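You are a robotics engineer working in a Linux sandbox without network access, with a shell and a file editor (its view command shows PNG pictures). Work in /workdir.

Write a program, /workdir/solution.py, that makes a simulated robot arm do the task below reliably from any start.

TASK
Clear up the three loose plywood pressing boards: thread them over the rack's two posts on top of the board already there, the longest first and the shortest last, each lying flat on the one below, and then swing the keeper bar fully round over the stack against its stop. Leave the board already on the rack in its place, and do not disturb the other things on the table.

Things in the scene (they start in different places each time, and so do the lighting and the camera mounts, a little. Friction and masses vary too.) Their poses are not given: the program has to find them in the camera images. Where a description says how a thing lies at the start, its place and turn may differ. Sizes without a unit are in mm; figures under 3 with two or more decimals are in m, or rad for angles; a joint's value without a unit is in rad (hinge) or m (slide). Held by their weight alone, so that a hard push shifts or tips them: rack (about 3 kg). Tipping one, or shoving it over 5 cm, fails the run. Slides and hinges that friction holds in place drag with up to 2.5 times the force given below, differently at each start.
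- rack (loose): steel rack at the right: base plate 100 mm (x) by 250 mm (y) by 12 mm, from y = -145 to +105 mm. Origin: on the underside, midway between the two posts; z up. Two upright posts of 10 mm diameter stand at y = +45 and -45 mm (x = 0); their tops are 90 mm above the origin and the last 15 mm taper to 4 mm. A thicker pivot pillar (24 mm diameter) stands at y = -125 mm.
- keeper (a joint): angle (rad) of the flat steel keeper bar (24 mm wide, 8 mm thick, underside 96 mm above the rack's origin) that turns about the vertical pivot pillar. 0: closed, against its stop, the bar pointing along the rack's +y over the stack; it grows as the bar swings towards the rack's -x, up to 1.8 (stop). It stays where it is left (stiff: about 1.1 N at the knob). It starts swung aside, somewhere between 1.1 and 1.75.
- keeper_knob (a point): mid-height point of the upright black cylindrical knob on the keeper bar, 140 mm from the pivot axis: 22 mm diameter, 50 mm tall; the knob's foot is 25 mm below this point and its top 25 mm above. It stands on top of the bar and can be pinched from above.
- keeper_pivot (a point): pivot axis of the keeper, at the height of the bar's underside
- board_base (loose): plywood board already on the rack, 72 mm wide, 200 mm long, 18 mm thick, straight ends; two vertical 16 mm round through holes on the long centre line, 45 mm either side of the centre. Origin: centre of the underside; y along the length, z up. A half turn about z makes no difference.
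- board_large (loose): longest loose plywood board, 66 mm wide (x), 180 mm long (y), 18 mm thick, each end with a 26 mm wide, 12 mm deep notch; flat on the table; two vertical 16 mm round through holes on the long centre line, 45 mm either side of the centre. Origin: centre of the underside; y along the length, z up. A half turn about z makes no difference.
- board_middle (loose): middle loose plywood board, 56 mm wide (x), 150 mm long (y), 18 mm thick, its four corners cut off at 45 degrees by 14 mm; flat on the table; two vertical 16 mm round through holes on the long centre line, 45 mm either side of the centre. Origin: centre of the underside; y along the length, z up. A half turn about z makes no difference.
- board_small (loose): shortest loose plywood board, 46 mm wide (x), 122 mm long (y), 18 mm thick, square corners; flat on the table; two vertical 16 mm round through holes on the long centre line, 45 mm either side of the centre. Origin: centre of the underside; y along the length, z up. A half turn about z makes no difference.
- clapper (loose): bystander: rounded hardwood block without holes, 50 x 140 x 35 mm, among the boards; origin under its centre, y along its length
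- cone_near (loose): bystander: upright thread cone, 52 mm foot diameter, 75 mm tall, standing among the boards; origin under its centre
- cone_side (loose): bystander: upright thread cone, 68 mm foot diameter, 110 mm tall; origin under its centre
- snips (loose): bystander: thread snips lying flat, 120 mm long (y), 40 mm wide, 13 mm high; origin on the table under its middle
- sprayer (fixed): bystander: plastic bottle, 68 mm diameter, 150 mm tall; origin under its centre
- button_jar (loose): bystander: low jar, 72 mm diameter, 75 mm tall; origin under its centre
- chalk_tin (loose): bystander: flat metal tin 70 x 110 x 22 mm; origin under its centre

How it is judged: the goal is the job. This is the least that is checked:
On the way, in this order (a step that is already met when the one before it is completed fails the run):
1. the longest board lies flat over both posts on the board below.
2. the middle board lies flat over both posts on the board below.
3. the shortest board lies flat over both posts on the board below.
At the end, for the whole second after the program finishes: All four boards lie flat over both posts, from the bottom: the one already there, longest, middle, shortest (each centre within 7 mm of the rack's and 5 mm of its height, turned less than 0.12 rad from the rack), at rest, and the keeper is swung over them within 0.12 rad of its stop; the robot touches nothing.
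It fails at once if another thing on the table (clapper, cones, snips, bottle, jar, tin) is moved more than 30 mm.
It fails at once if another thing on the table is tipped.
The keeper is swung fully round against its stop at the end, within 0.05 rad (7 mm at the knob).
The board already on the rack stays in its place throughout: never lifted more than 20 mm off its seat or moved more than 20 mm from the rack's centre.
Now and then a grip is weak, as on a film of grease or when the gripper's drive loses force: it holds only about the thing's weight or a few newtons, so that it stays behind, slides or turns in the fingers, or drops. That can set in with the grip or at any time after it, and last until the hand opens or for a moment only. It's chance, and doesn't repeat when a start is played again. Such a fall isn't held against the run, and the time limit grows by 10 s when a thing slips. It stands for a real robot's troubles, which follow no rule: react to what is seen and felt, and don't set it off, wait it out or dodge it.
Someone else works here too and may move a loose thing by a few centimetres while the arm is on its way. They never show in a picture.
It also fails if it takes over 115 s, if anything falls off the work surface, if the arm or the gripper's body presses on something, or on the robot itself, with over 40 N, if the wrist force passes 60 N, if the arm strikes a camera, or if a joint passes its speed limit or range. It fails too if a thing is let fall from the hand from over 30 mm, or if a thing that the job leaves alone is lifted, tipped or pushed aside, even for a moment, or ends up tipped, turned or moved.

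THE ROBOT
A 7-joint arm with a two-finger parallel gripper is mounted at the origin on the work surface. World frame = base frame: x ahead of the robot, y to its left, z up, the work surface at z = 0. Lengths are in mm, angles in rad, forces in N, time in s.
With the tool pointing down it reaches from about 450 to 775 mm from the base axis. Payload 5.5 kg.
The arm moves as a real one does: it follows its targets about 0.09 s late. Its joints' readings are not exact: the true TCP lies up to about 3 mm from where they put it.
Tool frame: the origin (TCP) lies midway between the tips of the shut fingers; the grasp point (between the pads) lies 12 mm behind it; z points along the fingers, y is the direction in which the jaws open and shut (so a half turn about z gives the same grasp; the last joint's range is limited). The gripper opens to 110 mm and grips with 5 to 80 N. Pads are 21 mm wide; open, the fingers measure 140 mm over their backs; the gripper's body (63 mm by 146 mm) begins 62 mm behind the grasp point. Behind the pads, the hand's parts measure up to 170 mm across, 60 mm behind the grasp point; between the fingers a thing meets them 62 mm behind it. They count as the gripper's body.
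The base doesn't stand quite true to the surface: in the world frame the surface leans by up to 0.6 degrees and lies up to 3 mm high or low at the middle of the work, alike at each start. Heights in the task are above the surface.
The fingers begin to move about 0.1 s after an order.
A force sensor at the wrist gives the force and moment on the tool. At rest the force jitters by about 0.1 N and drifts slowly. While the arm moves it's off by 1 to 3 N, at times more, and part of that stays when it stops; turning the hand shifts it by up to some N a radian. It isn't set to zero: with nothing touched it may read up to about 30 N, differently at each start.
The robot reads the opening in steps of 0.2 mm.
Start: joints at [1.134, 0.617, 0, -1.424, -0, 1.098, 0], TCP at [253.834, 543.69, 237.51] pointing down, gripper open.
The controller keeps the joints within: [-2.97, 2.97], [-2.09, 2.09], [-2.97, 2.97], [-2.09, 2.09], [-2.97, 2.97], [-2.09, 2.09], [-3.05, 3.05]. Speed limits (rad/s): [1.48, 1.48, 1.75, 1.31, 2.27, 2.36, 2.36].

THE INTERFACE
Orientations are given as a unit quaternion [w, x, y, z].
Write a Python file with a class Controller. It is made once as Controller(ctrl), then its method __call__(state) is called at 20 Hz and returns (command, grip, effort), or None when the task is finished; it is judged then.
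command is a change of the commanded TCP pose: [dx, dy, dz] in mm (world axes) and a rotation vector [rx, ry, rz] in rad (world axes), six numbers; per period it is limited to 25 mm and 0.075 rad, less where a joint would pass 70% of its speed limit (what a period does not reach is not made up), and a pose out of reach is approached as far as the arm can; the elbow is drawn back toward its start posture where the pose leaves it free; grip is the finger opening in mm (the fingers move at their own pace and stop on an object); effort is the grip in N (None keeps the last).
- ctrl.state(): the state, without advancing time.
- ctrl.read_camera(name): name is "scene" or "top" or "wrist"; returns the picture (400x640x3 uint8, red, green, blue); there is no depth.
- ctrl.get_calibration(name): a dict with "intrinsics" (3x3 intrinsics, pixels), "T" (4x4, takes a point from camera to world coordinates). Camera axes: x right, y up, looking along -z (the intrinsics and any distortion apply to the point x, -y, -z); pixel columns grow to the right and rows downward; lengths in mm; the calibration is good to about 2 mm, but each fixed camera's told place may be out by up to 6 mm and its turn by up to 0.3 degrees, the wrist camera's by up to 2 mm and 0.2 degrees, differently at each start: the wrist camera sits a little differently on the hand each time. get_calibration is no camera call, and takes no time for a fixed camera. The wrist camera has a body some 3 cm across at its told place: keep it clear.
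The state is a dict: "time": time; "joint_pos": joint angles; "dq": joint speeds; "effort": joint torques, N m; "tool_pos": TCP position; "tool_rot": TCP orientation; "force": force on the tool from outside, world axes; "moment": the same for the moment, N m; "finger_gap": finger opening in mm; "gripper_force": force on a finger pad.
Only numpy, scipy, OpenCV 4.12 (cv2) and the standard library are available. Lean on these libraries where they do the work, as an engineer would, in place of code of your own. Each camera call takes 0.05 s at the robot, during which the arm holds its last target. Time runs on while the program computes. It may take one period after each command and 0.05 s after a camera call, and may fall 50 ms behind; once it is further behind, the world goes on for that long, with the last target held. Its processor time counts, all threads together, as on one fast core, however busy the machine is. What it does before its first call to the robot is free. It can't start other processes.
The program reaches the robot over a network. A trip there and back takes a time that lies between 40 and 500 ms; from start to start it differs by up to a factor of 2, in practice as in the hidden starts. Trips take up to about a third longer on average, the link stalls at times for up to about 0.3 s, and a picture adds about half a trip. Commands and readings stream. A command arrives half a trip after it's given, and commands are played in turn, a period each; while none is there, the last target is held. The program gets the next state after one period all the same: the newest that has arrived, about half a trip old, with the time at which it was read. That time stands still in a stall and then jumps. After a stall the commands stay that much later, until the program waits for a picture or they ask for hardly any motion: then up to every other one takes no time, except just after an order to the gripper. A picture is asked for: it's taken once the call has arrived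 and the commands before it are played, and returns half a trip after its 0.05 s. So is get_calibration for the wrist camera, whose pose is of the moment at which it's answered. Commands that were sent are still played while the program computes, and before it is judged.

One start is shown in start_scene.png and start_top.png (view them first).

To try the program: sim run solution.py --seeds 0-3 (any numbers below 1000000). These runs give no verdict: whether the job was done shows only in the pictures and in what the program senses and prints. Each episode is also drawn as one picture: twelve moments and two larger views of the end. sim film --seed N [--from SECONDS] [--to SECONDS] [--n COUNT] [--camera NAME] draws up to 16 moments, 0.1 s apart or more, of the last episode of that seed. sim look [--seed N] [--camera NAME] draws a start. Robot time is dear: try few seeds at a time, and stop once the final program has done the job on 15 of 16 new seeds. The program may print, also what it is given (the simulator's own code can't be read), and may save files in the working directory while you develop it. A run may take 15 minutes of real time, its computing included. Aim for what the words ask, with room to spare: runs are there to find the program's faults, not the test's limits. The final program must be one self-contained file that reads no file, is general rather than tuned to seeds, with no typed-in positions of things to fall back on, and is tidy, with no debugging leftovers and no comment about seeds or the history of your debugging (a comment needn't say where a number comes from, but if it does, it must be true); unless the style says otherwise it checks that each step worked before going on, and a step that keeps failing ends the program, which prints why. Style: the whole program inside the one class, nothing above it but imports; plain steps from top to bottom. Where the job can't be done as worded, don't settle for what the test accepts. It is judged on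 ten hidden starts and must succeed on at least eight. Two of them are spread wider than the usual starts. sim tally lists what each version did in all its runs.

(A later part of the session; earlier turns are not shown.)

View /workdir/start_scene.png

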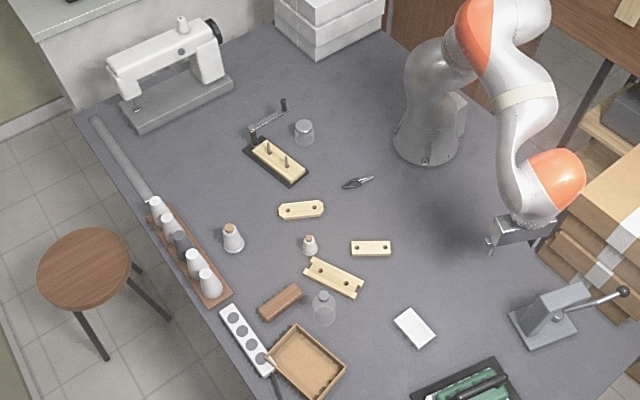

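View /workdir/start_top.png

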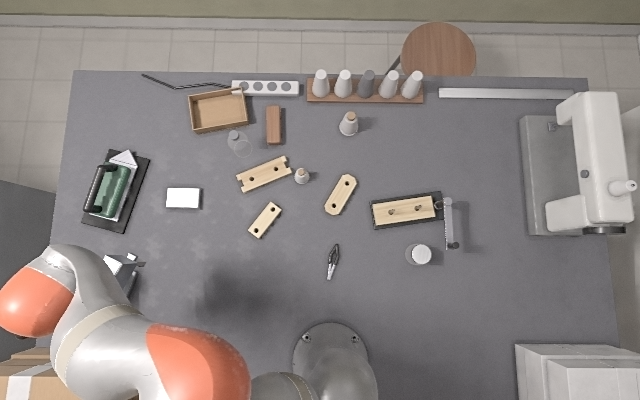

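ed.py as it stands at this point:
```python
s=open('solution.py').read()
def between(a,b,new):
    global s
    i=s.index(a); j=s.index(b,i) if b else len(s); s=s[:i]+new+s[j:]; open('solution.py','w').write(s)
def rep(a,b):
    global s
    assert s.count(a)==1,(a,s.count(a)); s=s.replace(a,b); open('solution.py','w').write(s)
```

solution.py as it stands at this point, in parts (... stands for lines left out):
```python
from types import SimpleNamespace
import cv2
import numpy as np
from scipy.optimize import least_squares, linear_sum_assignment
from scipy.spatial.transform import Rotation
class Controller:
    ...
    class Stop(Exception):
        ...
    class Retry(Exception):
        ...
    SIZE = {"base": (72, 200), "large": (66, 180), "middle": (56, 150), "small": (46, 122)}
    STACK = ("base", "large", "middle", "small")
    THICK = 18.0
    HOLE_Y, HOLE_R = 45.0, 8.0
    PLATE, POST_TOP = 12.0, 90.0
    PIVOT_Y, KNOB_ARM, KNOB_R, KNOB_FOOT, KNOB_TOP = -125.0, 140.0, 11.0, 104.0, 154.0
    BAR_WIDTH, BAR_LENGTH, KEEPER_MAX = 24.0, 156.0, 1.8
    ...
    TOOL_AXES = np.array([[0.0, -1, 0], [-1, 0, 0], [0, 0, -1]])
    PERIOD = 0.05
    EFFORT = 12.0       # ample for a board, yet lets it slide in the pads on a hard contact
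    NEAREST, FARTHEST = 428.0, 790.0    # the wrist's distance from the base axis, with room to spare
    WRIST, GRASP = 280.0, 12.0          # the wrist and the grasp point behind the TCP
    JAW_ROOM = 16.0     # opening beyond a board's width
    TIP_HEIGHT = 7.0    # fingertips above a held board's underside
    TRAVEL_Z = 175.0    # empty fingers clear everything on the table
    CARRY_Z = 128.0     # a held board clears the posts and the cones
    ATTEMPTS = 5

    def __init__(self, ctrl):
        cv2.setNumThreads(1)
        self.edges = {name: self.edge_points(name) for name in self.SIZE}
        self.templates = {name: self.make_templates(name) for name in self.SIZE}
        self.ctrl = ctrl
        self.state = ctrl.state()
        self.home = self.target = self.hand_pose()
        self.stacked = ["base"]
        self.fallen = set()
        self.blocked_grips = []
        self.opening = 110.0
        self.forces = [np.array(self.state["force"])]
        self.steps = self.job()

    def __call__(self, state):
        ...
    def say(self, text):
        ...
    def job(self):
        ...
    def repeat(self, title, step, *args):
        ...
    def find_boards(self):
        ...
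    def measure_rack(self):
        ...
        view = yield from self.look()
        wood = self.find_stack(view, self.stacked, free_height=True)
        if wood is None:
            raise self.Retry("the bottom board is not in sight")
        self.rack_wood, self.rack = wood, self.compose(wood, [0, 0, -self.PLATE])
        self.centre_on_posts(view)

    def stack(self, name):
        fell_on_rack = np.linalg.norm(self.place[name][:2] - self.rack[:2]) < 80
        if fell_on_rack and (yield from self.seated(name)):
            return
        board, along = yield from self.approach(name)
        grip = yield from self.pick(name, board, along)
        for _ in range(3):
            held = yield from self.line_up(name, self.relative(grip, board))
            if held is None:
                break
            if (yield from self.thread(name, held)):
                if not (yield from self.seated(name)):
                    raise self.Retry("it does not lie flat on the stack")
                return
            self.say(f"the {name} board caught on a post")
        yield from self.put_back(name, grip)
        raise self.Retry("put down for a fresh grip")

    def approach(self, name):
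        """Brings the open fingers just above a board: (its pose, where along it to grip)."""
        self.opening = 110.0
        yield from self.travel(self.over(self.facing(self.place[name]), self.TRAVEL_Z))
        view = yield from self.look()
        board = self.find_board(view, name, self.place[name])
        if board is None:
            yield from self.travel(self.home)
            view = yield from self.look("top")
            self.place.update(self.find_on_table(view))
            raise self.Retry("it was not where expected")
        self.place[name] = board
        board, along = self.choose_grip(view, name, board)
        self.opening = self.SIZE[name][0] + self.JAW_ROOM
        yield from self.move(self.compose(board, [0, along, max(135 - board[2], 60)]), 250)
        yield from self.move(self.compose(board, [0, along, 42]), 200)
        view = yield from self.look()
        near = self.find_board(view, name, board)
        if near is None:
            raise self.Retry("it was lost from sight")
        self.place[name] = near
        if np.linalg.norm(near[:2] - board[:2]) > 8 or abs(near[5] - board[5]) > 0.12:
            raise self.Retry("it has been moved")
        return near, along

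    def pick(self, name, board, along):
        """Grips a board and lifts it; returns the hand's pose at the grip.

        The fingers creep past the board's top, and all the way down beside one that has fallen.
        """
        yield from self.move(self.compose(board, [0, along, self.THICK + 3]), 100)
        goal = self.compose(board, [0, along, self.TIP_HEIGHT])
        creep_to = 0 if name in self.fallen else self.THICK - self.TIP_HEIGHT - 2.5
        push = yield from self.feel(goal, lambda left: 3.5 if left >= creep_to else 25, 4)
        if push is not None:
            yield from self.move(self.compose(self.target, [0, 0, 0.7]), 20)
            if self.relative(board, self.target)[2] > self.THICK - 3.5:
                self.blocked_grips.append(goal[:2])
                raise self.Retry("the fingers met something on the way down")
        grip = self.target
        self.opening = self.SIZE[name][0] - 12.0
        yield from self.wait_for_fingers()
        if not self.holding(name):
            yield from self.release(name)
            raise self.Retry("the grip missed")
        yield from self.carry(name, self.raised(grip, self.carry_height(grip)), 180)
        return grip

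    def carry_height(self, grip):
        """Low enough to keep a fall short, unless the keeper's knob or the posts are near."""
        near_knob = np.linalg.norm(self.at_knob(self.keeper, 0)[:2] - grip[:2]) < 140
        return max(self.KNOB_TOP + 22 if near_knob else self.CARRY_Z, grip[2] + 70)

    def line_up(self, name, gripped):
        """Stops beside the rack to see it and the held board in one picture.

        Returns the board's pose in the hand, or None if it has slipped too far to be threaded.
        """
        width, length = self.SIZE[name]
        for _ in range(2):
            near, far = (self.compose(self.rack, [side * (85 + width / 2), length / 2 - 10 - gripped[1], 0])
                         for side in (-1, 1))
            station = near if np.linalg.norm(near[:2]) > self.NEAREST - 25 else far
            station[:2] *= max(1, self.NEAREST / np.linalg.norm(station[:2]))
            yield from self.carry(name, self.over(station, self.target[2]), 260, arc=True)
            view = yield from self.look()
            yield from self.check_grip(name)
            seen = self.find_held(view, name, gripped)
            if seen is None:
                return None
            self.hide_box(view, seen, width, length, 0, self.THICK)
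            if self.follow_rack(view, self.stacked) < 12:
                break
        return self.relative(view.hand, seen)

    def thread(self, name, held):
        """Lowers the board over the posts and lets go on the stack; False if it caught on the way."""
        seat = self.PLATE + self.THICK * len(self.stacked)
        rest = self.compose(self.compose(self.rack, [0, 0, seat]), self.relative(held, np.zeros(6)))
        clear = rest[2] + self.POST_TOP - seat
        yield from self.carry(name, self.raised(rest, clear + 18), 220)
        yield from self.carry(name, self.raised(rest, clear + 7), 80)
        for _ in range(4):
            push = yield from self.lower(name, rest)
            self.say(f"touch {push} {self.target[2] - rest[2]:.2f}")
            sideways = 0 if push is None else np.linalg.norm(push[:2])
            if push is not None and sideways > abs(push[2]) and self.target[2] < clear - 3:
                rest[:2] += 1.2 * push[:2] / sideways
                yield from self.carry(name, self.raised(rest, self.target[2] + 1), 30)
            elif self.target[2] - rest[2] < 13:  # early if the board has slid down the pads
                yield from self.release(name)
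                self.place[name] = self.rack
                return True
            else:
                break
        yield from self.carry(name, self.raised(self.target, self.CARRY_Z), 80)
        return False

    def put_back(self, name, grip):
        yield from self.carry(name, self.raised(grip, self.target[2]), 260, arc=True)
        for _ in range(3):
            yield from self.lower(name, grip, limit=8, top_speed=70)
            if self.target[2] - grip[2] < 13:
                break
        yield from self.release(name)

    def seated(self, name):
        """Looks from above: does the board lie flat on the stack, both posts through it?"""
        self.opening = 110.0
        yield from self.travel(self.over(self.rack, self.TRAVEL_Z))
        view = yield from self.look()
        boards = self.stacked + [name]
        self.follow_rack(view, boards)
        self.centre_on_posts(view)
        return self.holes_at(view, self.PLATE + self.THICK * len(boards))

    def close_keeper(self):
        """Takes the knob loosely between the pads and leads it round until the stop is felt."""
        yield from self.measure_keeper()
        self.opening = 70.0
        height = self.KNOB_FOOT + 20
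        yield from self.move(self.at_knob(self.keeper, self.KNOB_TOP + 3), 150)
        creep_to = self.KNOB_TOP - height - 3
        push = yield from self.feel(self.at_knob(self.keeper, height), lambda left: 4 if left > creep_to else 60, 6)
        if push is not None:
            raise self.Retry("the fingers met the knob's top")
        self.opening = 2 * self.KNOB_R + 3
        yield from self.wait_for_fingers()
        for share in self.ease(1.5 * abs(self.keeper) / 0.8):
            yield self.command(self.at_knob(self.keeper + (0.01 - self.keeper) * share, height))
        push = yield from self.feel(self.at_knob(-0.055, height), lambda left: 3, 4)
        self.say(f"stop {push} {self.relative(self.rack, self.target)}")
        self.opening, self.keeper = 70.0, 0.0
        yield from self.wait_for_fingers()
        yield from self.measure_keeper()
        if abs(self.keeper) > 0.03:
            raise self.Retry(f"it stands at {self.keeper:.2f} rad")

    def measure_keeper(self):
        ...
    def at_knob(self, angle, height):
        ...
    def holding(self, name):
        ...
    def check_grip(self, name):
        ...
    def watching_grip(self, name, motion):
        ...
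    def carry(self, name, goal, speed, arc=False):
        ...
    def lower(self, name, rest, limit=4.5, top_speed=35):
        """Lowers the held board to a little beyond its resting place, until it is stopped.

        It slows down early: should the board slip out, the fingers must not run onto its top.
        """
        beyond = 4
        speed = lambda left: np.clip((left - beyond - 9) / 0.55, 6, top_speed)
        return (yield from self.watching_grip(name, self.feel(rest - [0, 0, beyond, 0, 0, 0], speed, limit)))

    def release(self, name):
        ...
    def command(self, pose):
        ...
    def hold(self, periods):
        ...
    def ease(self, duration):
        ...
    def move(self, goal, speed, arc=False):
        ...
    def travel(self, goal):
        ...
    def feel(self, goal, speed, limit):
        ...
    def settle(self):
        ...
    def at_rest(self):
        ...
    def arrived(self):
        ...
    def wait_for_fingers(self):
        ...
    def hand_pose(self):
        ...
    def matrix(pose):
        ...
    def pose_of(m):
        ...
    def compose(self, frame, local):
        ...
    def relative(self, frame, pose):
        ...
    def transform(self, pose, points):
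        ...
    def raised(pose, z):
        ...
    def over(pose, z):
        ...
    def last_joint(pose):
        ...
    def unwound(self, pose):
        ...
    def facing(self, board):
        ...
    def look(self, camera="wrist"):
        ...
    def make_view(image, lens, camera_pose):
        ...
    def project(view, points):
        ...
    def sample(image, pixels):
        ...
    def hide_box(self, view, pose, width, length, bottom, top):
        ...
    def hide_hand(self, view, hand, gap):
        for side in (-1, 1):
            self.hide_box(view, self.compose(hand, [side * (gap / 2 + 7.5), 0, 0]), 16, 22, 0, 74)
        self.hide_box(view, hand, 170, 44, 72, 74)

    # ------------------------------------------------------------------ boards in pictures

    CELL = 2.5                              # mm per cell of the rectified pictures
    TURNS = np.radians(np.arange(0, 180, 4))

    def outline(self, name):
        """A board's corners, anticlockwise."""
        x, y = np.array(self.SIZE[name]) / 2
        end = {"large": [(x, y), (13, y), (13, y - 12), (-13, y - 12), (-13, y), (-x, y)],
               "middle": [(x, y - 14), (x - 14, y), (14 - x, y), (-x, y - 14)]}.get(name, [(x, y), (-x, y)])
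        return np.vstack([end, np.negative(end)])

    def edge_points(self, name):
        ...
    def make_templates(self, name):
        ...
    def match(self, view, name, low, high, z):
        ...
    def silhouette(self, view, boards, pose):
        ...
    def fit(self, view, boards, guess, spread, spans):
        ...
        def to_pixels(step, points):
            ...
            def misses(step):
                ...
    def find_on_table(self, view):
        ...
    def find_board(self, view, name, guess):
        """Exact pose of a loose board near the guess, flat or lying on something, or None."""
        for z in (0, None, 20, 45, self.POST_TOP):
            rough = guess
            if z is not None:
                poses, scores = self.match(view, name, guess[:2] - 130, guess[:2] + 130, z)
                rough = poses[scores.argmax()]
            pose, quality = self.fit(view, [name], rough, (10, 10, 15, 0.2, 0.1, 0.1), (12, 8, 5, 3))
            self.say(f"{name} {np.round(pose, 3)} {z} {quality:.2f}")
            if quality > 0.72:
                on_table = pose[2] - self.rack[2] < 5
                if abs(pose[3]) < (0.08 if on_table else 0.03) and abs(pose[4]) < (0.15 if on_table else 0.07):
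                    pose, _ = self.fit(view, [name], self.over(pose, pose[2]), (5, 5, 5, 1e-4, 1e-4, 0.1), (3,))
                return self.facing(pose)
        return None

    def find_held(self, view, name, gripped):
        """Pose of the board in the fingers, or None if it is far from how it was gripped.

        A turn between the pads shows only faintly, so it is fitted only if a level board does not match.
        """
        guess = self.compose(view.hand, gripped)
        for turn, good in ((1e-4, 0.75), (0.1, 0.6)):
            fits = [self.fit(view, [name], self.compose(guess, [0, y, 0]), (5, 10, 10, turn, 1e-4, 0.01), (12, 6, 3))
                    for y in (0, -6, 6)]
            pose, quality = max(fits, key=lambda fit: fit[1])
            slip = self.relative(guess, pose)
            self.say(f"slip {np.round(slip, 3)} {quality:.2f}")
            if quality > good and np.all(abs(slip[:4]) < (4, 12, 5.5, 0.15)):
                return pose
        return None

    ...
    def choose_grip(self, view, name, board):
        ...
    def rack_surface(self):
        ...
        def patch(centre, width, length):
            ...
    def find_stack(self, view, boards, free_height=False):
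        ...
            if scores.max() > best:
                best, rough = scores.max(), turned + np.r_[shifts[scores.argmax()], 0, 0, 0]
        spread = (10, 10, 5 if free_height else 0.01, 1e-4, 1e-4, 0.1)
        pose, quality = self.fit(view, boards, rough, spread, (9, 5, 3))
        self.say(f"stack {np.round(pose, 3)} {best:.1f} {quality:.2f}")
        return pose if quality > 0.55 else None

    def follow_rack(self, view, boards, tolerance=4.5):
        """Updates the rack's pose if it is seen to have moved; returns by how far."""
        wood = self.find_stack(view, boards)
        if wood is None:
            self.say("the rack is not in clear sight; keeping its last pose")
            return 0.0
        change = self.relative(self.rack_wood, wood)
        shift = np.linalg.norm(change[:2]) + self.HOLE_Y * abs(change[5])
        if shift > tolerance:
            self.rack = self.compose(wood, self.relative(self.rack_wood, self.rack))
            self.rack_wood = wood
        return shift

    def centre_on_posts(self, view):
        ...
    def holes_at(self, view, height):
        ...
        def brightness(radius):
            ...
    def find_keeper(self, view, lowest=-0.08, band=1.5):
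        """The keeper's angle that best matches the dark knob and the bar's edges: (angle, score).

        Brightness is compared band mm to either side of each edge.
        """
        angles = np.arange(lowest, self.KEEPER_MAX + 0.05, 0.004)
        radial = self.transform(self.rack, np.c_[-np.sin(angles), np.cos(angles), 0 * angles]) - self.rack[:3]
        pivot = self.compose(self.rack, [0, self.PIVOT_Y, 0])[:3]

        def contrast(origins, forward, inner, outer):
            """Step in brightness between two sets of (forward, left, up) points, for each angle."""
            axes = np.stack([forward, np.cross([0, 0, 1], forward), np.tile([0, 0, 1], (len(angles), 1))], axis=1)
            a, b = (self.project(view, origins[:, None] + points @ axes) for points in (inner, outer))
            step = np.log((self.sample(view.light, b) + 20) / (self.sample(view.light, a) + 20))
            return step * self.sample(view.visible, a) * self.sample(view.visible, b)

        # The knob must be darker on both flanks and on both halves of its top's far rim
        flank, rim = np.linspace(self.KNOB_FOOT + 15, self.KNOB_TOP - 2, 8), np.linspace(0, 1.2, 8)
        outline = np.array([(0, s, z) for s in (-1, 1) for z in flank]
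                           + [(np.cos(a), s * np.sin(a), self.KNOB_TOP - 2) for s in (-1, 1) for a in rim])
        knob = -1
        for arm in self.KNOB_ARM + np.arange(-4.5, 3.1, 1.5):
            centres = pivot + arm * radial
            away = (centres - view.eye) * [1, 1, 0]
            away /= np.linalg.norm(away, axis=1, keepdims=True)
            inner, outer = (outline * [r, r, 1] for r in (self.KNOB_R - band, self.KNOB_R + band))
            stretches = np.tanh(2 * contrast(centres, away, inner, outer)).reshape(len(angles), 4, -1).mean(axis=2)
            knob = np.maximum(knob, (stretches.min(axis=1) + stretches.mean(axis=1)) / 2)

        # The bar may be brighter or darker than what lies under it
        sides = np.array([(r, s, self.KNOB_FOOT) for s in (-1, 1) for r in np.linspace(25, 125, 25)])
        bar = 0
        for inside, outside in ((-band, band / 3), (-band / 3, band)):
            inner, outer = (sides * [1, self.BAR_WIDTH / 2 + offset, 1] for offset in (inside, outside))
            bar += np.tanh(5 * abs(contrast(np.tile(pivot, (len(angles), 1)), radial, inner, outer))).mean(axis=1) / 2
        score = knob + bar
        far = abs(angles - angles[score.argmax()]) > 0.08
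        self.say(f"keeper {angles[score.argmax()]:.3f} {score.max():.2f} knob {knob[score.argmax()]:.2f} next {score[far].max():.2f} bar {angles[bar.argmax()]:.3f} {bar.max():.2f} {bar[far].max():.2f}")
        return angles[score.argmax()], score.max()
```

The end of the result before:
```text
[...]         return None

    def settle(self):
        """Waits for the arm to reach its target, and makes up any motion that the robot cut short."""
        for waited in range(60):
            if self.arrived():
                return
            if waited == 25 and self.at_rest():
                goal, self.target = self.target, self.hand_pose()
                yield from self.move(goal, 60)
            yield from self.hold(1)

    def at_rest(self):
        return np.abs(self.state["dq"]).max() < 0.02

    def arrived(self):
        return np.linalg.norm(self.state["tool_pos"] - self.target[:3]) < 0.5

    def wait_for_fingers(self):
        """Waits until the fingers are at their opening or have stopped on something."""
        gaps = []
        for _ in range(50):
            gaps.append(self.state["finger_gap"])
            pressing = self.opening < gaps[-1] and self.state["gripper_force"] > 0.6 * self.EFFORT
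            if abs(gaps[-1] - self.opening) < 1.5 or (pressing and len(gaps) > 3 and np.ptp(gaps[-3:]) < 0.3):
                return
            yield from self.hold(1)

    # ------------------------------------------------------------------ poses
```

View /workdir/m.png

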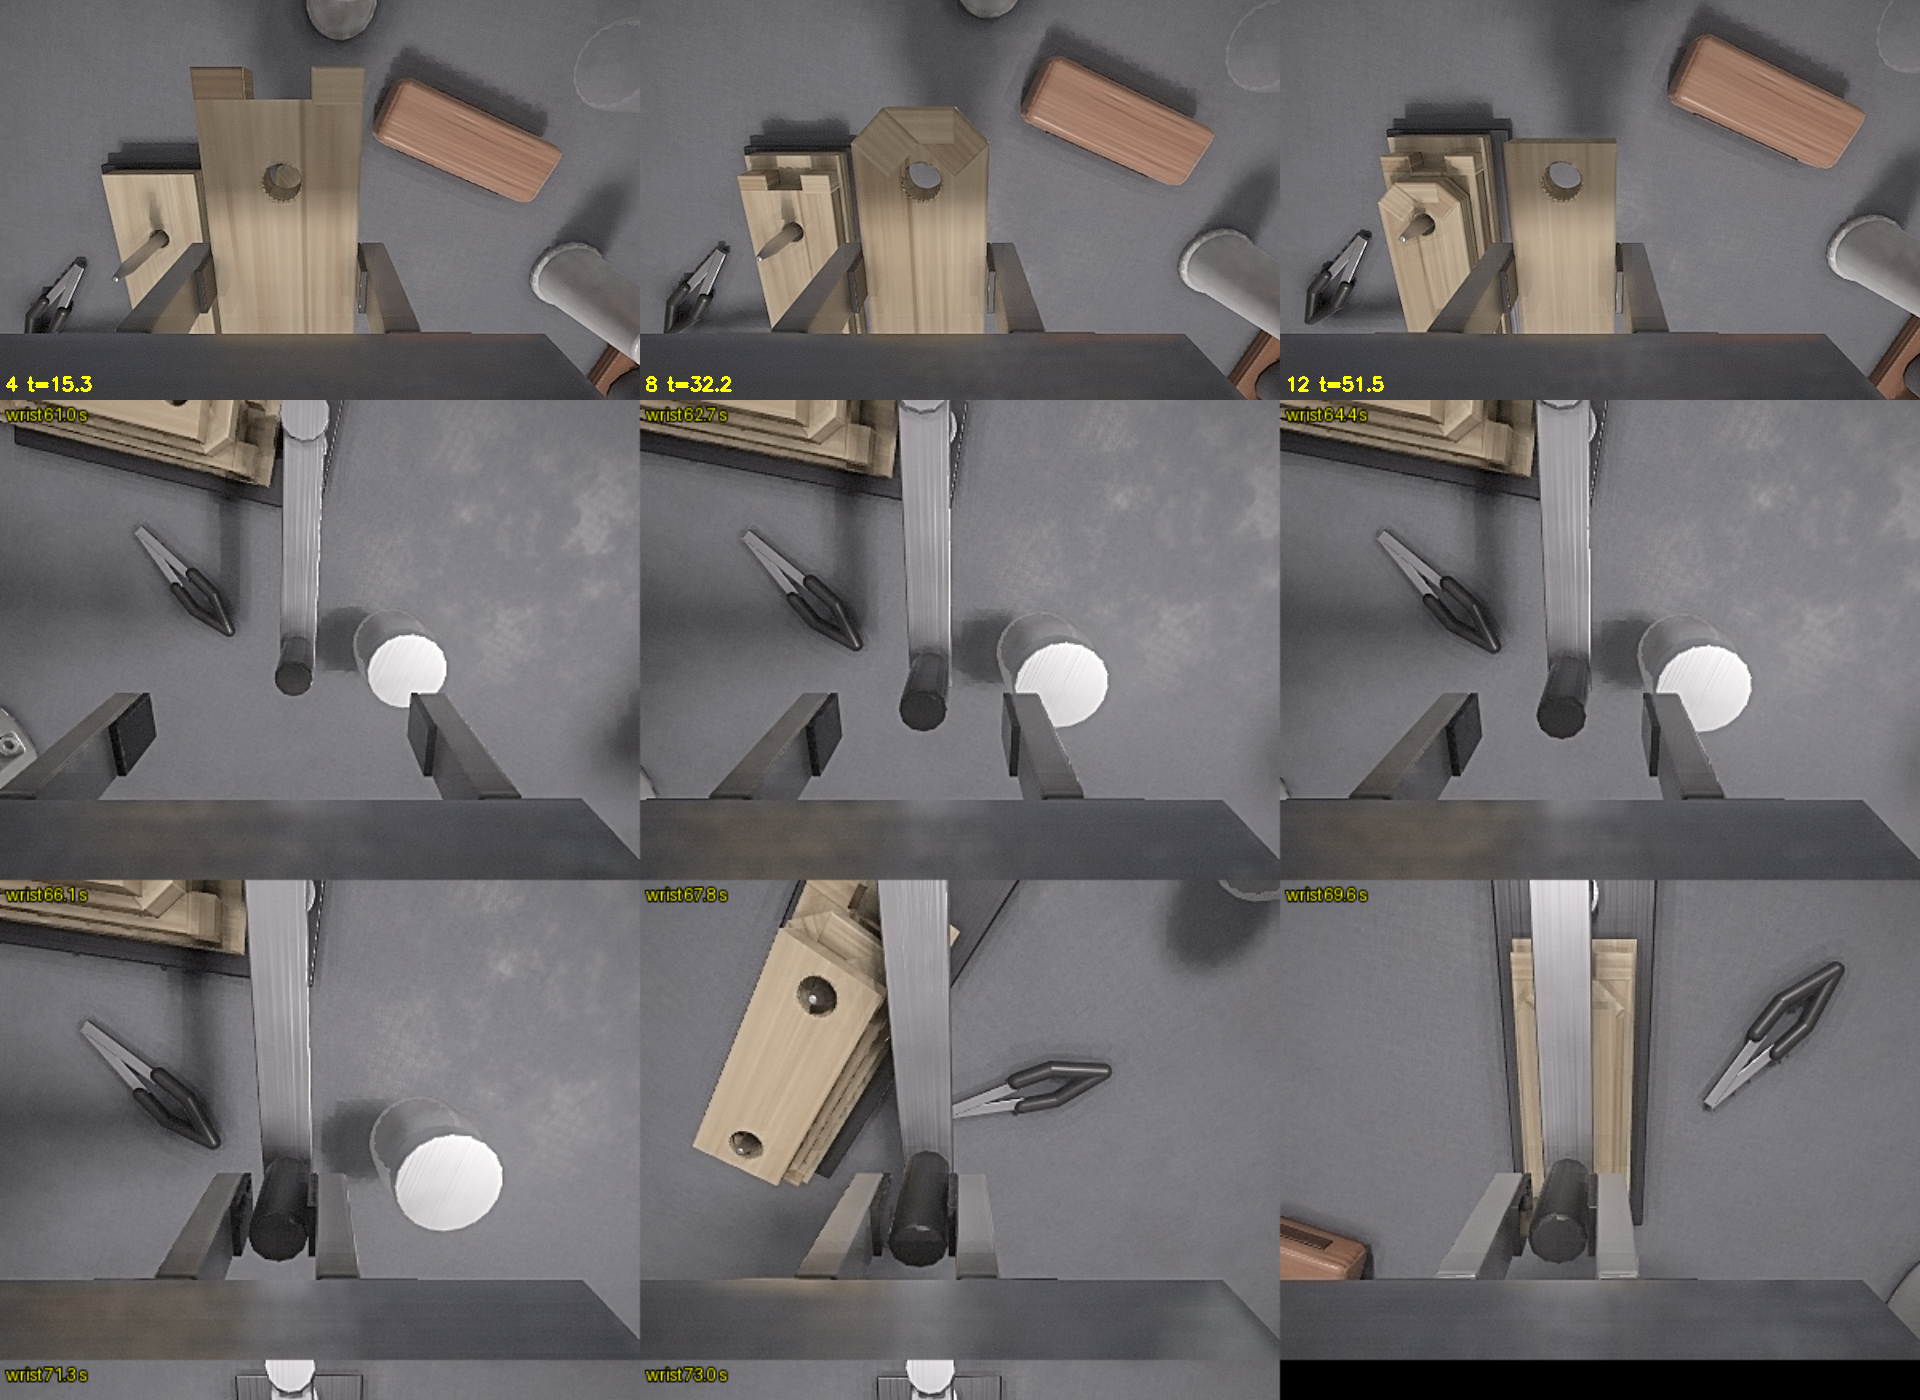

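```bash
cd /workdir; python3 - <<'E'
from ed import *
import ed,re
between("    # Hand\n","    def __init__",'''    # Robot
    TOOL_AXES = np.array([[0.0, -1, 0], [-1, 0, 0], [0, 0, -1]])  # in the hand's frame
    PERIOD = 0.05
    NEAREST, FARTHEST = 428.0, 790.0  # working range of the wrist from the base axis
    WRIST, GRASP = 280.0, 12.0        # the wrist and the grasp point behind the TCP
    OPEN = 110.0
    EFFORT = 12.0     # ample for a board, yet lets it slide in the pads on a hard contact
    JAW_ROOM = 16.0   # opening beyond a board's width
    TIP_HEIGHT = 7.0  # fingertips above a held board's underside
    TRAVEL_Z = 175.0  # the fingers and a held board clear the bystanders and the knob
    ATTEMPTS = 5

    # Board templates
    CELL = 2.5
    TURNS = np.radians(np.arange(0, 180, 4))

''')
between("    CELL = 2.5                  ","    def outline","")
ed.s=ed.s.replace("self.opening = 110.0","self.opening = self.OPEN")
rep('''        for _ in range(3):
            held = yield from self.line_up(name, self.relative(grip, board))
''','''        for tolerance in (8, 3, 3):  # after a catch, even a small shift of the rack is believed
            held = yield from self.line_up(name, self.relative(grip, board), tolerance)
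''')
rep('''    def stack(self, name):
''','''    def stack(self, name):
        """Fetches one board, threads it over the posts and checks that it lies on the stack."""
''')
rep("def line_up(self, name, gripped):","def line_up(self, name, gripped, tolerance):")
rep("self.follow_rack(view, self.stacked) < 12","self.follow_rack(view, self.stacked, tolerance) < 12")
rep("        self.follow_rack(view, boards)\n","        self.follow_rack(view, boards, tolerance=4)\n")
rep("def follow_rack(self, view, boards, tolerance=4.5):","def follow_rack(self, view, boards, tolerance):")
rep("if it is seen to have moved; returns by how far.","if it is seen to have moved by over tolerance; returns the shift.")
rep('''            near, far = (self.compose(self.rack, [side * (85 + width / 2), length / 2 - 10 - gripped[1], 0])
                         for side in (-1, 1))
''','''            near, far = (self.compose(self.rack, [x, length / 2 - 10 - gripped[1], 0])
                         for x in (-85 - width / 2, 110 + width / 2))
''')
rep("self.over(station, self.target[2])","self.over(station, self.TRAVEL_Z)")
rep("self.raised(grip, self.carry_height(grip)), 180)","self.raised(grip, self.TRAVEL_Z), 220)")
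between("    def carry_height","    def line_up","")
rep("self.raised(self.target, self.CARRY_Z), 80)","self.raised(self.target, self.TRAVEL_Z), 100)")
rep('''    def put_back(self, name, grip):
        yield from self.carry(name, self.raised(grip, self.target[2]), 260, arc=True)
''','''    def put_back(self, name, grip):
        """Sets a badly held board down where it was picked up."""
        yield from self.carry(name, self.raised(grip, self.TRAVEL_Z), 260, arc=True)
''')
rep("top_speed=70","top_speed=90")
rep('''        if abs(self.keeper) > 0.03:
            raise''','''        if abs(self.keeper) > (0.015 if push is None else 0.03):
            raise''')
rep('''            raise self.Retry(f"it stands at {self.keeper:.2f} rad")
''','''            raise self.Retry(f"it stands at {self.keeper:.2f} rad")
        self.say(f"the keeper is seen at {self.keeper:.3f} rad")
''')
rep("((1e-4, 0.75), (0.1, 0.6))","((1e-4, 0.7), (0.1, 0.6))")
rep('''        for z in (0, None, 20, 45, self.POST_TOP):
''','''        for z in (0, None, 20, 45, self.POST_TOP):  # height to search at; None tries the guess as it is
''')
rep('''        far = abs(angles - angles[score.argmax()]) > 0.08
''','')
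ed.s=''.join(l for l in ed.s.splitlines(True) if not re.match(r'\s+self\.say\(f"(touch|stop \{|slip|stack \{|tip|holes|keeper \{|\{name\} \{)',l))
rep('''        self.stacked = ["base"]
        self.fallen = set()
        self.blocked_grips = []
''','''        self.stacked = ["base"]
        self.place = {}          # last known pose of each board
        self.rack = None         # the rack's pose
        self.rack_wood = None    # its bottom board's pose, which has some play on the posts
        self.keeper = None       # the keeper's angle
        self.fallen = set()      # boards that have slipped from the fingers
        self.blocked_grips = []  # places where the fingers met something
''')
rep('''        speed = lambda left: np.clip((left - beyond - 9) / 0.55, 6, top_speed)
        return (yield from self.watching_grip(name, self.feel(rest - [0, 0, beyond, 0, 0, 0], speed, limit)))
''','''        motion = self.feel(self.raised(rest, rest[2] - beyond),
                           lambda left: np.clip((left - beyond - 9) / 0.55, 6, top_speed), limit)
        return (yield from self.watching_grip(name, motion))
''')
E
grep -n "say(" solution.py; awk 'length>120{print FILENAME": "FNR}' solution.py; sed -n '/--- poses/,$p' solution.py
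```

```text
73:            self.say(f"stopped: {reason}")
76:    def say(self, text):
93:                self.say(f"{title}: done")
96:                self.say(f"{title}: {reason}")
139:            self.say(f"the {name} board caught on a post")
274:        self.say(f"the keeper is seen at {self.keeper:.3f} rad")
781:            self.say("the rack is not in clear sight; keeping its last pose")
    # ------------------------------------------------------------------ poses

    def hand_pose(self):
        tool = Rotation.from_quat(self.state["tool_rot"], scalar_first=True).as_matrix()
        return np.r_[self.state["tool_pos"], Rotation.from_matrix(tool @ self.TOOL_AXES.T).as_euler("xyz")]

    @staticmethod
    def matrix(pose):
        m = np.eye(4)
        m[:3, 3] = pose[:3]
        if len(pose) > 3:
            m[:3, :3] = Rotation.from_euler("xyz", pose[3:]).as_matrix()
        return m

    @staticmethod
    def pose_of(m):
        return np.r_[m[:3, 3], Rotation.from_matrix(m[:3, :3]).as_euler("xyz")]

    def compose(self, frame, local):
        return self.pose_of(self.matrix(frame) @ self.matrix(local))

    def relative(self, frame, pose):
        return self.pose_of(np.linalg.inv(self.matrix(frame)) @ self.matrix(pose))

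    def transform(self, pose, points):
        m = self.matrix(pose)
        return points @ m[:3, :3].T + m[:3, 3]

    @staticmethod
    def raised(pose, z):
        return np.r_[pose[:2], z, pose[3:]]

    @staticmethod
    def over(pose, z):
        """The level pose above this one."""
        return np.array([pose[0], pose[1], z, 0, 0, pose[5]])

    @staticmethod
    def last_joint(pose):
        """The last joint's angle, near enough, with the hand at this pose."""
        return (np.arctan2(pose[1], pose[0]) - pose[5] + np.pi / 2) % (2 * np.pi) - np.pi

    def unwound(self, pose):
        """The same pose, with its turn about z counted within the last joint's range."""
        return np.r_[pose[:5], np.arctan2(pose[1], pose[0]) - np.pi / 2 - self.last_joint(pose)]

    def facing(self, board):
        """Of a board's two equivalent poses, the one that the hand turns to more easily."""
        now = self.unwound(self.target)[5]
        options = [self.unwound(board), self.unwound(self.compose(board, [0, 0, 0, 0, 0, np.pi]))]
        return min(options, key=lambda p: abs(p[5] - now) + 10 * (abs(self.last_joint(p)) > 2.7))

    # ------------------------------------------------------------------ pictures

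    def look(self, camera="wrist"):
        """Takes a picture with the arm at rest."""
        for _ in range(4):
            yield from self.hold(4)
            image = self.ctrl.read_camera(camera)
            self.state = self.ctrl.state()
            if self.at_rest():
                break
        hand = self.hand_pose()
        self.target = hand.copy()
        if camera == "wrist":
            view = self.make_view(image, self.wrist_lens, self.matrix(hand) @ self.wrist_mount)
            self.hide_hand(view, hand, self.state["finger_gap"])
        else:
            calibration = self.ctrl.get_calibration(camera)
            view = self.make_view(image, calibration["intrinsics"], calibration["T"])
        view.hand = hand
        return view

    @staticmethod
    def make_view(image, lens, camera_pose):
        rgb = image.astype(np.float32)
        sample = rgb[::8, ::8].reshape(-1, 3) + 1
        grey = sample[np.ptp(sample, axis=1) < 0.12 * sample.mean(1)]
        tint = np.median(grey / grey.mean(1, keepdims=True), axis=0)
        red, green, blue = cv2.split(rgb / tint.astype(np.float32))
        light, warm = (red + green + blue) / 3, red - blue
        saturation = warm / (light + 10)
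        return SimpleNamespace(
            light=light, warm=warm, saturation=saturation, wood=np.clip((saturation - 0.05) / 0.08, 0, 1),
            eye=np.array(camera_pose)[:3, 3],
            projection=np.array(lens) @ np.diag([1, -1, -1]) @ np.linalg.inv(camera_pose)[:3],
            visible=np.ones(light.shape, np.float32))

    @staticmethod
    def project(view, points):
        h = points @ view.projection[:, :3].T + view.projection[:, 3]
        return h[..., :2] / h[..., 2:]

    @staticmethod
    def sample(image, pixels):
        grid = pixels.reshape(len(pixels), -1, 2).astype(np.float32)
        return cv2.remap(image, grid, None, cv2.INTER_LINEAR).reshape(pixels.shape[:-1])

    def hide_box(self, view, pose, width, length, bottom, top):
        corners = np.array([[x * width / 2, y * length / 2, z]
                            for x in (-1, 1) for y in (-1, 1) for z in (bottom, top)])
        hull = cv2.convexHull(self.project(view, self.transform(pose, corners)).astype(np.int32))
        cv2.fillConvexPoly(view.visible, hull, 0)
        cv2.polylines(view.visible, [hull], True, 0, 9)

    def hide_hand(self, view, hand, gap):
        for side in (-1, 1):
            self.hide_box(view, self.compose(hand, [side * (gap / 2 + 7.5), 0, 0]), 16, 22, 0, 74)
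        self.hide_box(view, hand, 170, 44, 72, 74)

    # ------------------------------------------------------------------ boards in pictures

    def outline(self, name):
        """A board's corners, anticlockwise."""
        x, y = np.array(self.SIZE[name]) / 2
        end = {"large": [(x, y), (13, y), (13, y - 12), (-13, y - 12), (-13, y), (-x, y)],
               "middle": [(x, y - 14), (x - 14, y), (14 - x, y), (-x, y - 14)]}.get(name, [(x, y), (-x, y)])
        return np.vstack([end, np.negative(end)])

    def edge_points(self, name):
        """Points on the top face's outline and hole rims, with normals out of the wood."""
        points, normals = [], []
        corners = self.outline(name)
        for a, b in zip(corners, np.roll(corners, -1, axis=0)):
            length = np.linalg.norm(b - a)
            along = (b - a) / length
            for s in np.linspace(4, length - 4, max(2, int(length / 4))):
                points.append(a + along * s)
                normals.append([along[1], -along[0]])
        outer = len(points)
        for y in (-self.HOLE_Y, self.HOLE_Y):
            for angle in np.linspace(0, 2 * np.pi, 16, endpoint=False):
                radial = np.array([np.cos(angle), np.sin(angle)])
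                points.append([0, y] + self.HOLE_R * radial)
                normals.append(-radial)
        count = len(points)
        return (np.c_[points, np.full(count, self.THICK)], np.c_[normals, np.zeros(count)],
                np.arange(count) >= outer)

    def make_templates(self, name):
        """Weights, one picture per turn: wood inside the outline, none around it or in the holes."""
        half = int(np.hypot(*self.SIZE[name]) / 2 + 10)
        shape = np.zeros((2 * half + 1,) * 2, np.uint8)
        holes = shape.copy()
        cv2.fillPoly(shape, [np.round(self.outline(name) + half).astype(np.int32)], 1)
        for y in (-self.HOLE_Y, self.HOLE_Y):
            cv2.circle(holes, (half, int(half + y)), 5, 1, -1)
        disc = cv2.getStructuringElement(cv2.MORPH_ELLIPSE, (15, 15))
        parts = ((0.6, shape), (0.4, shape - cv2.erode(shape, disc)),
                 (-1.0, cv2.dilate(shape, disc) - shape), (-0.3, holes))
        weights = sum(w * part / part.sum() for w, part in parts).astype(np.float32)
        weights = cv2.GaussianBlur(weights, (0, 0), 1.2) * self.CELL ** 2
        cells = int(half / self.CELL)
        templates = []
        for turn in self.TURNS:
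            warp = cv2.getRotationMatrix2D((half, half), -np.degrees(turn), 1 / self.CELL)
            warp[:, 2] += cells - half
            templates.append(cv2.warpAffine(weights, warp, (2 * cells + 1,) * 2))
        return templates

    def match(self, view, name, low, high, z):
        """Tries a flat board, underside at z, all over a rectangle: (best pose per cell, its score)."""
        margin = len(self.templates[name][0]) // 2
        xs, ys = (a + self.CELL * np.arange(-margin, int((b - a) / self.CELL) + margin) for a, b in zip(low, high))
        x, y = np.meshgrid(xs, ys)
        pixels = self.project(view, np.dstack([x, y, np.full_like(x, z + self.THICK)]))
        light = self.sample(view.light, pixels)
        wood = self.sample(view.wood, pixels)
        brightest = cv2.dilate(cv2.blur(light * wood, (3, 3)), np.ones((9, 9)))
        wood *= np.clip((light / (brightest + 1) - 0.55) / 0.25, 0, 1)  # leaves out dark sides and holes
        wood[self.sample(view.visible, pixels) < 0.5] = 0.4
        scores = np.array([cv2.matchTemplate(wood, t, cv2.TM_CCORR).ravel() for t in self.templates[name]])
        poses = np.zeros((scores.shape[1], 6))
        poses[:, 0], poses[:, 1] = (c[margin:-margin, margin:-margin].ravel() for c in (x, y))
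        poses[:, 2], poses[:, 5] = z, self.TURNS[scores.argmax(axis=0)]
        return poses, scores.max(axis=0)

    def silhouette(self, view, boards, pose):
        """The edges that a pile of boards shows: (points, normals, which are hole rims).

        These are its outline, at the lower edge where a side faces the camera, and the top holes.
        """
        eye = self.relative(pose, view.eye)[:3]
        parts, covers = [], []
        for level, name in enumerate(boards):
            points, normals, hole = self.edges[name]
            lower = ~hole & (np.sum(normals * (eye - points), axis=1) > 0)
            parts.append((points + np.outer(level - lower, [0, 0, self.THICK]), normals, hole))
            corners = [[*corner, self.THICK * z] for corner in self.outline(name) for z in (level, level + 1)]
            hull = cv2.convexHull(self.project(view, self.transform(pose, np.array(corners))).astype(np.int32))
            covers.append(cv2.fillConvexPoly(np.zeros_like(view.light), hull, 1))
        shown = []
        for level, (points, normals, hole) in enumerate(parts):
            pixels = self.project(view, self.transform(pose, points + 0.3 * normals))
            covered = sum(self.sample(cover, pixels) for cover in covers[:level] + covers[level + 1:])
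            keep = np.where(hole, level == len(boards) - 1, covered < 0.5)
            shown.append((points[keep], normals[keep], hole[keep]))
        return [np.concatenate(column) for column in zip(*shown)]

    def fit(self, view, boards, guess, spread, spans):
        """Pulls a pile of boards onto the picture's edges: (pose, share of its edges matched).

        The outline is found by colour and the holes also by brightness, within each span
        (pixels) in turn. spread says how far each coordinate may be from the guess.
        """
        step, origin = np.zeros(6), self.matrix(guess)

        def to_pixels(step, points):
            m = origin @ self.matrix(step)
            return self.project(view, points @ m[:3, :3].T + m[:3, 3])

        for span in spans:
            points, normals, hole = self.silhouette(view, boards, self.compose(guess, step))
            pixels = to_pixels(step, points)
            tangent = to_pixels(step, points + np.cross([0, 0, 1], normals)) - pixels
            across = tangent[:, ::-1] * [-1, 1] / np.linalg.norm(tangent, axis=1, keepdims=True)
            offsets = np.arange(-span - 1, span + 1.1, 0.5)
            line = pixels[:, None] + across[:, None] * offsets[:, None]
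            shown = self.sample(view.visible, line).min(axis=1) > 0.99
            profile = self.sample(view.warm, line) + 0.3 * hole[:, None] * self.sample(view.light, line)
            fall = profile[:, :-4] - profile[:, 4:]
            strength = fall.max(axis=1)
            near_peak = abs(np.arange(fall.shape[1]) - fall.argmax(axis=1)[:, None]) < 5
            weight = np.clip(fall - 0.6 * strength[:, None], 0, None) * near_peak
            edge = pixels + across * (weight @ offsets[2:-2] / (weight.sum(axis=1) + 1e-6))[:, None]
            use = shown & (strength > 5)
            if use.sum() < 20:
                return guess, 0.0

            def misses(step):
                return np.sum((to_pixels(step, points[use]) - edge[use]) * across[use], axis=1)

            step = least_squares(lambda s: np.r_[misses(s), s / spread], step, f_scale=span / 4,
                                 loss="soft_l1" if span > 5 else "cauchy",
                                 x_scale=[1, 1, 1, 0.01, 0.01, 0.01], max_nfev=8).x
        matched = np.zeros(len(points), bool)
        matched[use] = abs(misses(step)) < 1.5
        against_wood = ~hole & (self.sample(view.saturation, pixels + 5 * across) > 0.12)
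        telling = shown & ~against_wood
        return self.compose(guess, step), np.sum(matched & telling) / max(telling.sum(), 0.25 * len(points))

    def find_on_table(self, view):
        """Rough poses of the bottom board and the loose ones, each matched to a place of its own."""
        names = ["base"] + [name for name in self.STACK if name not in self.stacked]
        maps = [self.match(view, name, (250, -550), (800, 600), self.PLATE * (name == "base")) for name in names]
        poses, scores = (np.array(column) for column in zip(*maps))
        free, cells = scores.max(axis=0), []
        for _ in range(8):
            distance = np.linalg.norm(poses[0, :, :2] - poses[0, free.argmax(), :2], axis=1)
            cells.append(np.where(distance < 20, scores, -1).argmax(axis=1))
            free[distance < 50] = -1
        cells = np.transpose(cells)
        found = {}
        for i, place in zip(*linear_sum_assignment(np.take_along_axis(scores, cells, axis=1), maximize=True)):
            if scores[i, cells[i, place]] > 0.3:
                found[names[i]] = poses[i, cells[i, place]]
        return found

    def find_board(self, view, name, guess):
        """Exact pose of a loose board near the guess, flat or lying on something, or None."""
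        for z in (0, None, 20, 45, self.POST_TOP):  # height to search at; None tries the guess as it is
            rough = guess
            if z is not None:
                poses, scores = self.match(view, name, guess[:2] - 130, guess[:2] + 130, z)
                rough = poses[scores.argmax()]
            pose, quality = self.fit(view, [name], rough, (10, 10, 15, 0.2, 0.1, 0.1), (12, 8, 5, 3))
            if quality > 0.72:
                on_table = pose[2] - self.rack[2] < 5
                if abs(pose[3]) < (0.08 if on_table else 0.03) and abs(pose[4]) < (0.15 if on_table else 0.07):
                    pose, _ = self.fit(view, [name], self.over(pose, pose[2]), (5, 5, 5, 1e-4, 1e-4, 0.1), (3,))
                return self.facing(pose)
        return None

    def find_held(self, view, name, gripped):
        """Pose of the board in the fingers, or None if it is far from how it was gripped.

        A turn between the pads shows only faintly, so it is fitted only if a level board does not match.
        """
        guess = self.compose(view.hand, gripped)
        for turn, good in ((1e-4, 0.7), (0.1, 0.6)):
            fits = [self.fit(view, [name], self.compose(guess, [0, y, 0]), (5, 10, 10, turn, 1e-4, 0.01), (12, 6, 3))
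                    for y in (0, -6, 6)]
            pose, quality = max(fits, key=lambda fit: fit[1])
            slip = self.relative(guess, pose)
            if quality > good and np.all(abs(slip[:4]) < (4, 12, 5.5, 0.15)):
                return pose
        return None

    # ------------------------------------------------------------------ room for the hand

    def choose_grip(self, view, name, board):
        """The grip nearest the board's middle with room for the hand: (board's pose, place along it)."""
        inner = (self.SIZE[name][0] + self.JAW_ROOM) / 2
        fingers = np.array([[side * x, y, z] for side in (-1, 1) for x in np.linspace(inner, inner + 17, 6)
                            for y in np.linspace(-13, 13, 7) for z in (-2, self.THICK - self.TIP_HEIGHT)])
        rack = self.rack_surface()
        options = []
        for turn in (0, np.pi):
            pose = self.compose(board, [0, 0, 0, 0, 0, turn])
            for along in (0, -12, 12, -24, 24, -36, 36):
                hand = self.compose(pose, [0, along, self.TIP_HEIGHT])
                x, y, z = self.transform(self.relative(hand, self.rack), rack).T
                overlaps = (z[(abs(abs(x) - inner - 7.5) < 9.5) & (abs(y) < 13)],     # fingers
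                            z[(abs(x) < 78) & (abs(y) < 37)] - 72,                    # body
                            z[(abs(x) < 40) & (abs(y - 60) < 42)] - 115)              # camera
                overlap = np.concatenate(overlaps).max(initial=0)
                distance = np.linalg.norm(hand[:2])
                strain = max(0, self.NEAREST - 10 - distance, distance - self.FARTHEST)
                tried = any(np.linalg.norm(hand[:2] - grip) < 18 for grip in self.blocked_grips)
                if overlap < 7 and strain < 18 and not tried and abs(self.last_joint(hand)) < 2.75:
                    pixels = self.project(view, self.transform(hand, fingers))
                    clutter = np.mean((self.sample(view.saturation, pixels) > 0.12) * self.sample(view.visible, pixels))
                    options.append((clutter + overlap / 20 + strain / 100 + abs(along) / 1000 + turn / 50, pose, along))
        if not options:
            raise self.Stop(f"the {name} board lies where the fingers cannot get at it")
        return min(options, key=lambda option: option[0])[1:]

    def rack_surface(self):
        """Points, in the rack's frame, on the tops of its plate, boards, posts, bar and knob."""
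        def patch(centre, width, length):
            grid = np.meshgrid(*(np.linspace(-size / 2, size / 2, int(size / 5) + 2) for size in (width, length)), 0)
            return self.transform(centre, np.reshape(grid, (3, -1)).T)

        bar = [0, self.PIVOT_Y, 0, 0, 0, self.keeper]
        parts = [patch([0, -20, self.PLATE], 100, 250),
                 patch(self.compose(bar, [0, self.BAR_LENGTH / 2 - 8, self.KNOB_FOOT]), 30, self.BAR_LENGTH + 16),
                 patch(self.compose(bar, [0, self.KNOB_ARM, self.KNOB_TOP]), 28, 28)]
        parts += [patch([0, y, self.POST_TOP], 8, 8) for y in (-self.HOLE_Y, self.HOLE_Y)]
        parts += [patch([0, 0, self.PLATE + self.THICK * level], *self.SIZE[name])
                  for level, name in enumerate(self.stacked, 1)]
        return np.concatenate(parts)

    # ------------------------------------------------------------------ the rack in pictures

    def find_stack(self, view, boards, free_height=False):
        """Pose of the boards on the rack, within some centimetres of where they were, or None."""
        points, normals, hole = self.silhouette(view, boards, self.rack_wood)
        points, normals = points[~hole][::2], normals[~hole][::2]
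        shifts = np.mgrid[-68:69:4, -68:69:4, 0:1].reshape(3, -1).T
        best, rough = -np.inf, None
        for turn in np.arange(-0.36, 0.37, 0.06):
            turned = self.compose(self.rack_wood, [0, 0, 0, 0, 0, turn])
            inside, outside = (self.project(view, shifts[:, None] + self.transform(turned, points + band * normals))
                               for band in (-4, 4))
            shown = self.sample(view.visible, inside) * self.sample(view.visible, outside)
            scores = np.sum(shown * (self.sample(view.wood, inside) - self.sample(view.wood, outside) - 0.3), axis=1)
            if scores.max() > best:
                best, rough = scores.max(), turned + np.r_[shifts[scores.argmax()], 0, 0, 0]
        spread = (10, 10, 5 if free_height else 0.01, 1e-4, 1e-4, 0.1)
        pose, quality = self.fit(view, boards, rough, spread, (9, 5, 3))
        return pose if quality > 0.55 else None

    def follow_rack(self, view, boards, tolerance):
        """Updates the rack's pose if it is seen to have moved by over tolerance; returns the shift."""
        wood = self.find_stack(view, boards)
        if wood is None:
            self.say("the rack is not in clear sight; keeping its last pose")
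            return 0.0
        change = self.relative(self.rack_wood, wood)
        shift = np.linalg.norm(change[:2]) + self.HOLE_Y * abs(change[5])
        if shift > tolerance:
            self.rack = self.compose(wood, self.relative(self.rack_wood, self.rack))
            self.rack_wood = wood
        return shift

    def centre_on_posts(self, view):
        """The bottom board has play on the posts; their tips show as grey dots against it."""
        grid = np.dstack([*np.meshgrid(*[np.arange(-10, 10.1, 0.25)] * 2), np.zeros((81, 81))])
        tips = []
        for y in (-self.HOLE_Y, self.HOLE_Y):
            points = grid + [0, y, self.POST_TOP]
            patch = self.sample(view.saturation, self.project(view, self.transform(self.rack, points)))
            patch = np.clip(patch / np.median(patch), 0, 1)
            dot = (cv2.GaussianBlur(patch, (0, 0), 14) - cv2.GaussianBlur(patch, (0, 0), 5))[22:-22, 22:-22]
            _, contrast, _, (column, row) = cv2.minMaxLoc(dot)
            if contrast > 0.1:
                tips.append(points[row + 22, column + 22, :2])
        if len(tips) == 2 and abs(np.linalg.norm(tips[1] - tips[0]) - 2 * self.HOLE_Y) < 1.5:
            dx, dy = tips[1] - tips[0]
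            self.rack = self.compose(self.rack, [*np.mean(tips, axis=0), 0, 0, 0, np.arctan2(-dx, dy)])

    def holes_at(self, view, height):
        """Whether the uppermost pair of holes round the posts lies at this height."""
        angles = np.linspace(-0.2, np.pi + 0.2, 14)
        radial = np.tile(np.c_[np.cos(angles), np.sin(angles), 0 * angles], (2, 1))
        centres = np.repeat([[0, -self.HOLE_Y, 0], [0, self.HOLE_Y, 0]], len(angles), axis=0)
        places = np.mgrid[-4:4.1, -4:4.1, 24:112:1.5].reshape(3, -1).T

        def brightness(radius):
            points = self.transform(self.rack, places[:, None] + centres + radius * radial)
            return np.log(self.sample(view.light, self.project(view, points)) + 10)

        scores = np.tanh(brightness(self.HOLE_R + 0.8) - brightness(self.HOLE_R - 0.8)).mean(axis=1)
        return scores.max() > 0.2 and abs(places[scores.argmax(), 2] - height) < 6

    def find_keeper(self, view, lowest=-0.08, band=1.5):
        """The keeper's angle that best matches the dark knob and the bar's edges: (angle, score).

        Brightness is compared band mm to either side of each edge.
        """
        angles = np.arange(lowest, self.KEEPER_MAX + 0.05, 0.004)
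        radial = self.transform(self.rack, np.c_[-np.sin(angles), np.cos(angles), 0 * angles]) - self.rack[:3]
        pivot = self.compose(self.rack, [0, self.PIVOT_Y, 0])[:3]

        def contrast(origins, forward, inner, outer):
            """Step in brightness between two sets of (forward, left, up) points, for each angle."""
            axes = np.stack([forward, np.cross([0, 0, 1], forward), np.tile([0, 0, 1], (len(angles), 1))], axis=1)
            a, b = (self.project(view, origins[:, None] + points @ axes) for points in (inner, outer))
            step = np.log((self.sample(view.light, b) + 20) / (self.sample(view.light, a) + 20))
            return step * self.sample(view.visible, a) * self.sample(view.visible, b)

        # The knob must be darker on both flanks and on both halves of its top's far rim
        flank, rim = np.linspace(self.KNOB_FOOT + 15, self.KNOB_TOP - 2, 8), np.linspace(0, 1.2, 8)
        outline = np.array([(0, s, z) for s in (-1, 1) for z in flank]
                           + [(np.cos(a), s * np.sin(a), self.KNOB_TOP - 2) for s in (-1, 1) for a in rim])
        knob = -1
        for arm in self.KNOB_ARM + np.arange(-4.5, 3.1, 1.5):
            centres = pivot + arm * radial
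            away = (centres - view.eye) * [1, 1, 0]
            away /= np.linalg.norm(away, axis=1, keepdims=True)
            inner, outer = (outline * [r, r, 1] for r in (self.KNOB_R - band, self.KNOB_R + band))
            stretches = np.tanh(2 * contrast(centres, away, inner, outer)).reshape(len(angles), 4, -1).mean(axis=2)
            knob = np.maximum(knob, (stretches.min(axis=1) + stretches.mean(axis=1)) / 2)

        # The bar may be brighter or darker than what lies under it
        sides = np.array([(r, s, self.KNOB_FOOT) for s in (-1, 1) for r in np.linspace(25, 125, 25)])
        bar = 0
        for inside, outside in ((-band, band / 3), (-band / 3, band)):
            inner, outer = (sides * [1, self.BAR_WIDTH / 2 + offset, 1] for offset in (inside, outside))
            bar += np.tanh(5 * abs(contrast(np.tile(pivot, (len(angles), 1)), radial, inner, outer))).mean(axis=1) / 2
        score = knob + bar
        return angles[score.argmax()], score.max()
```

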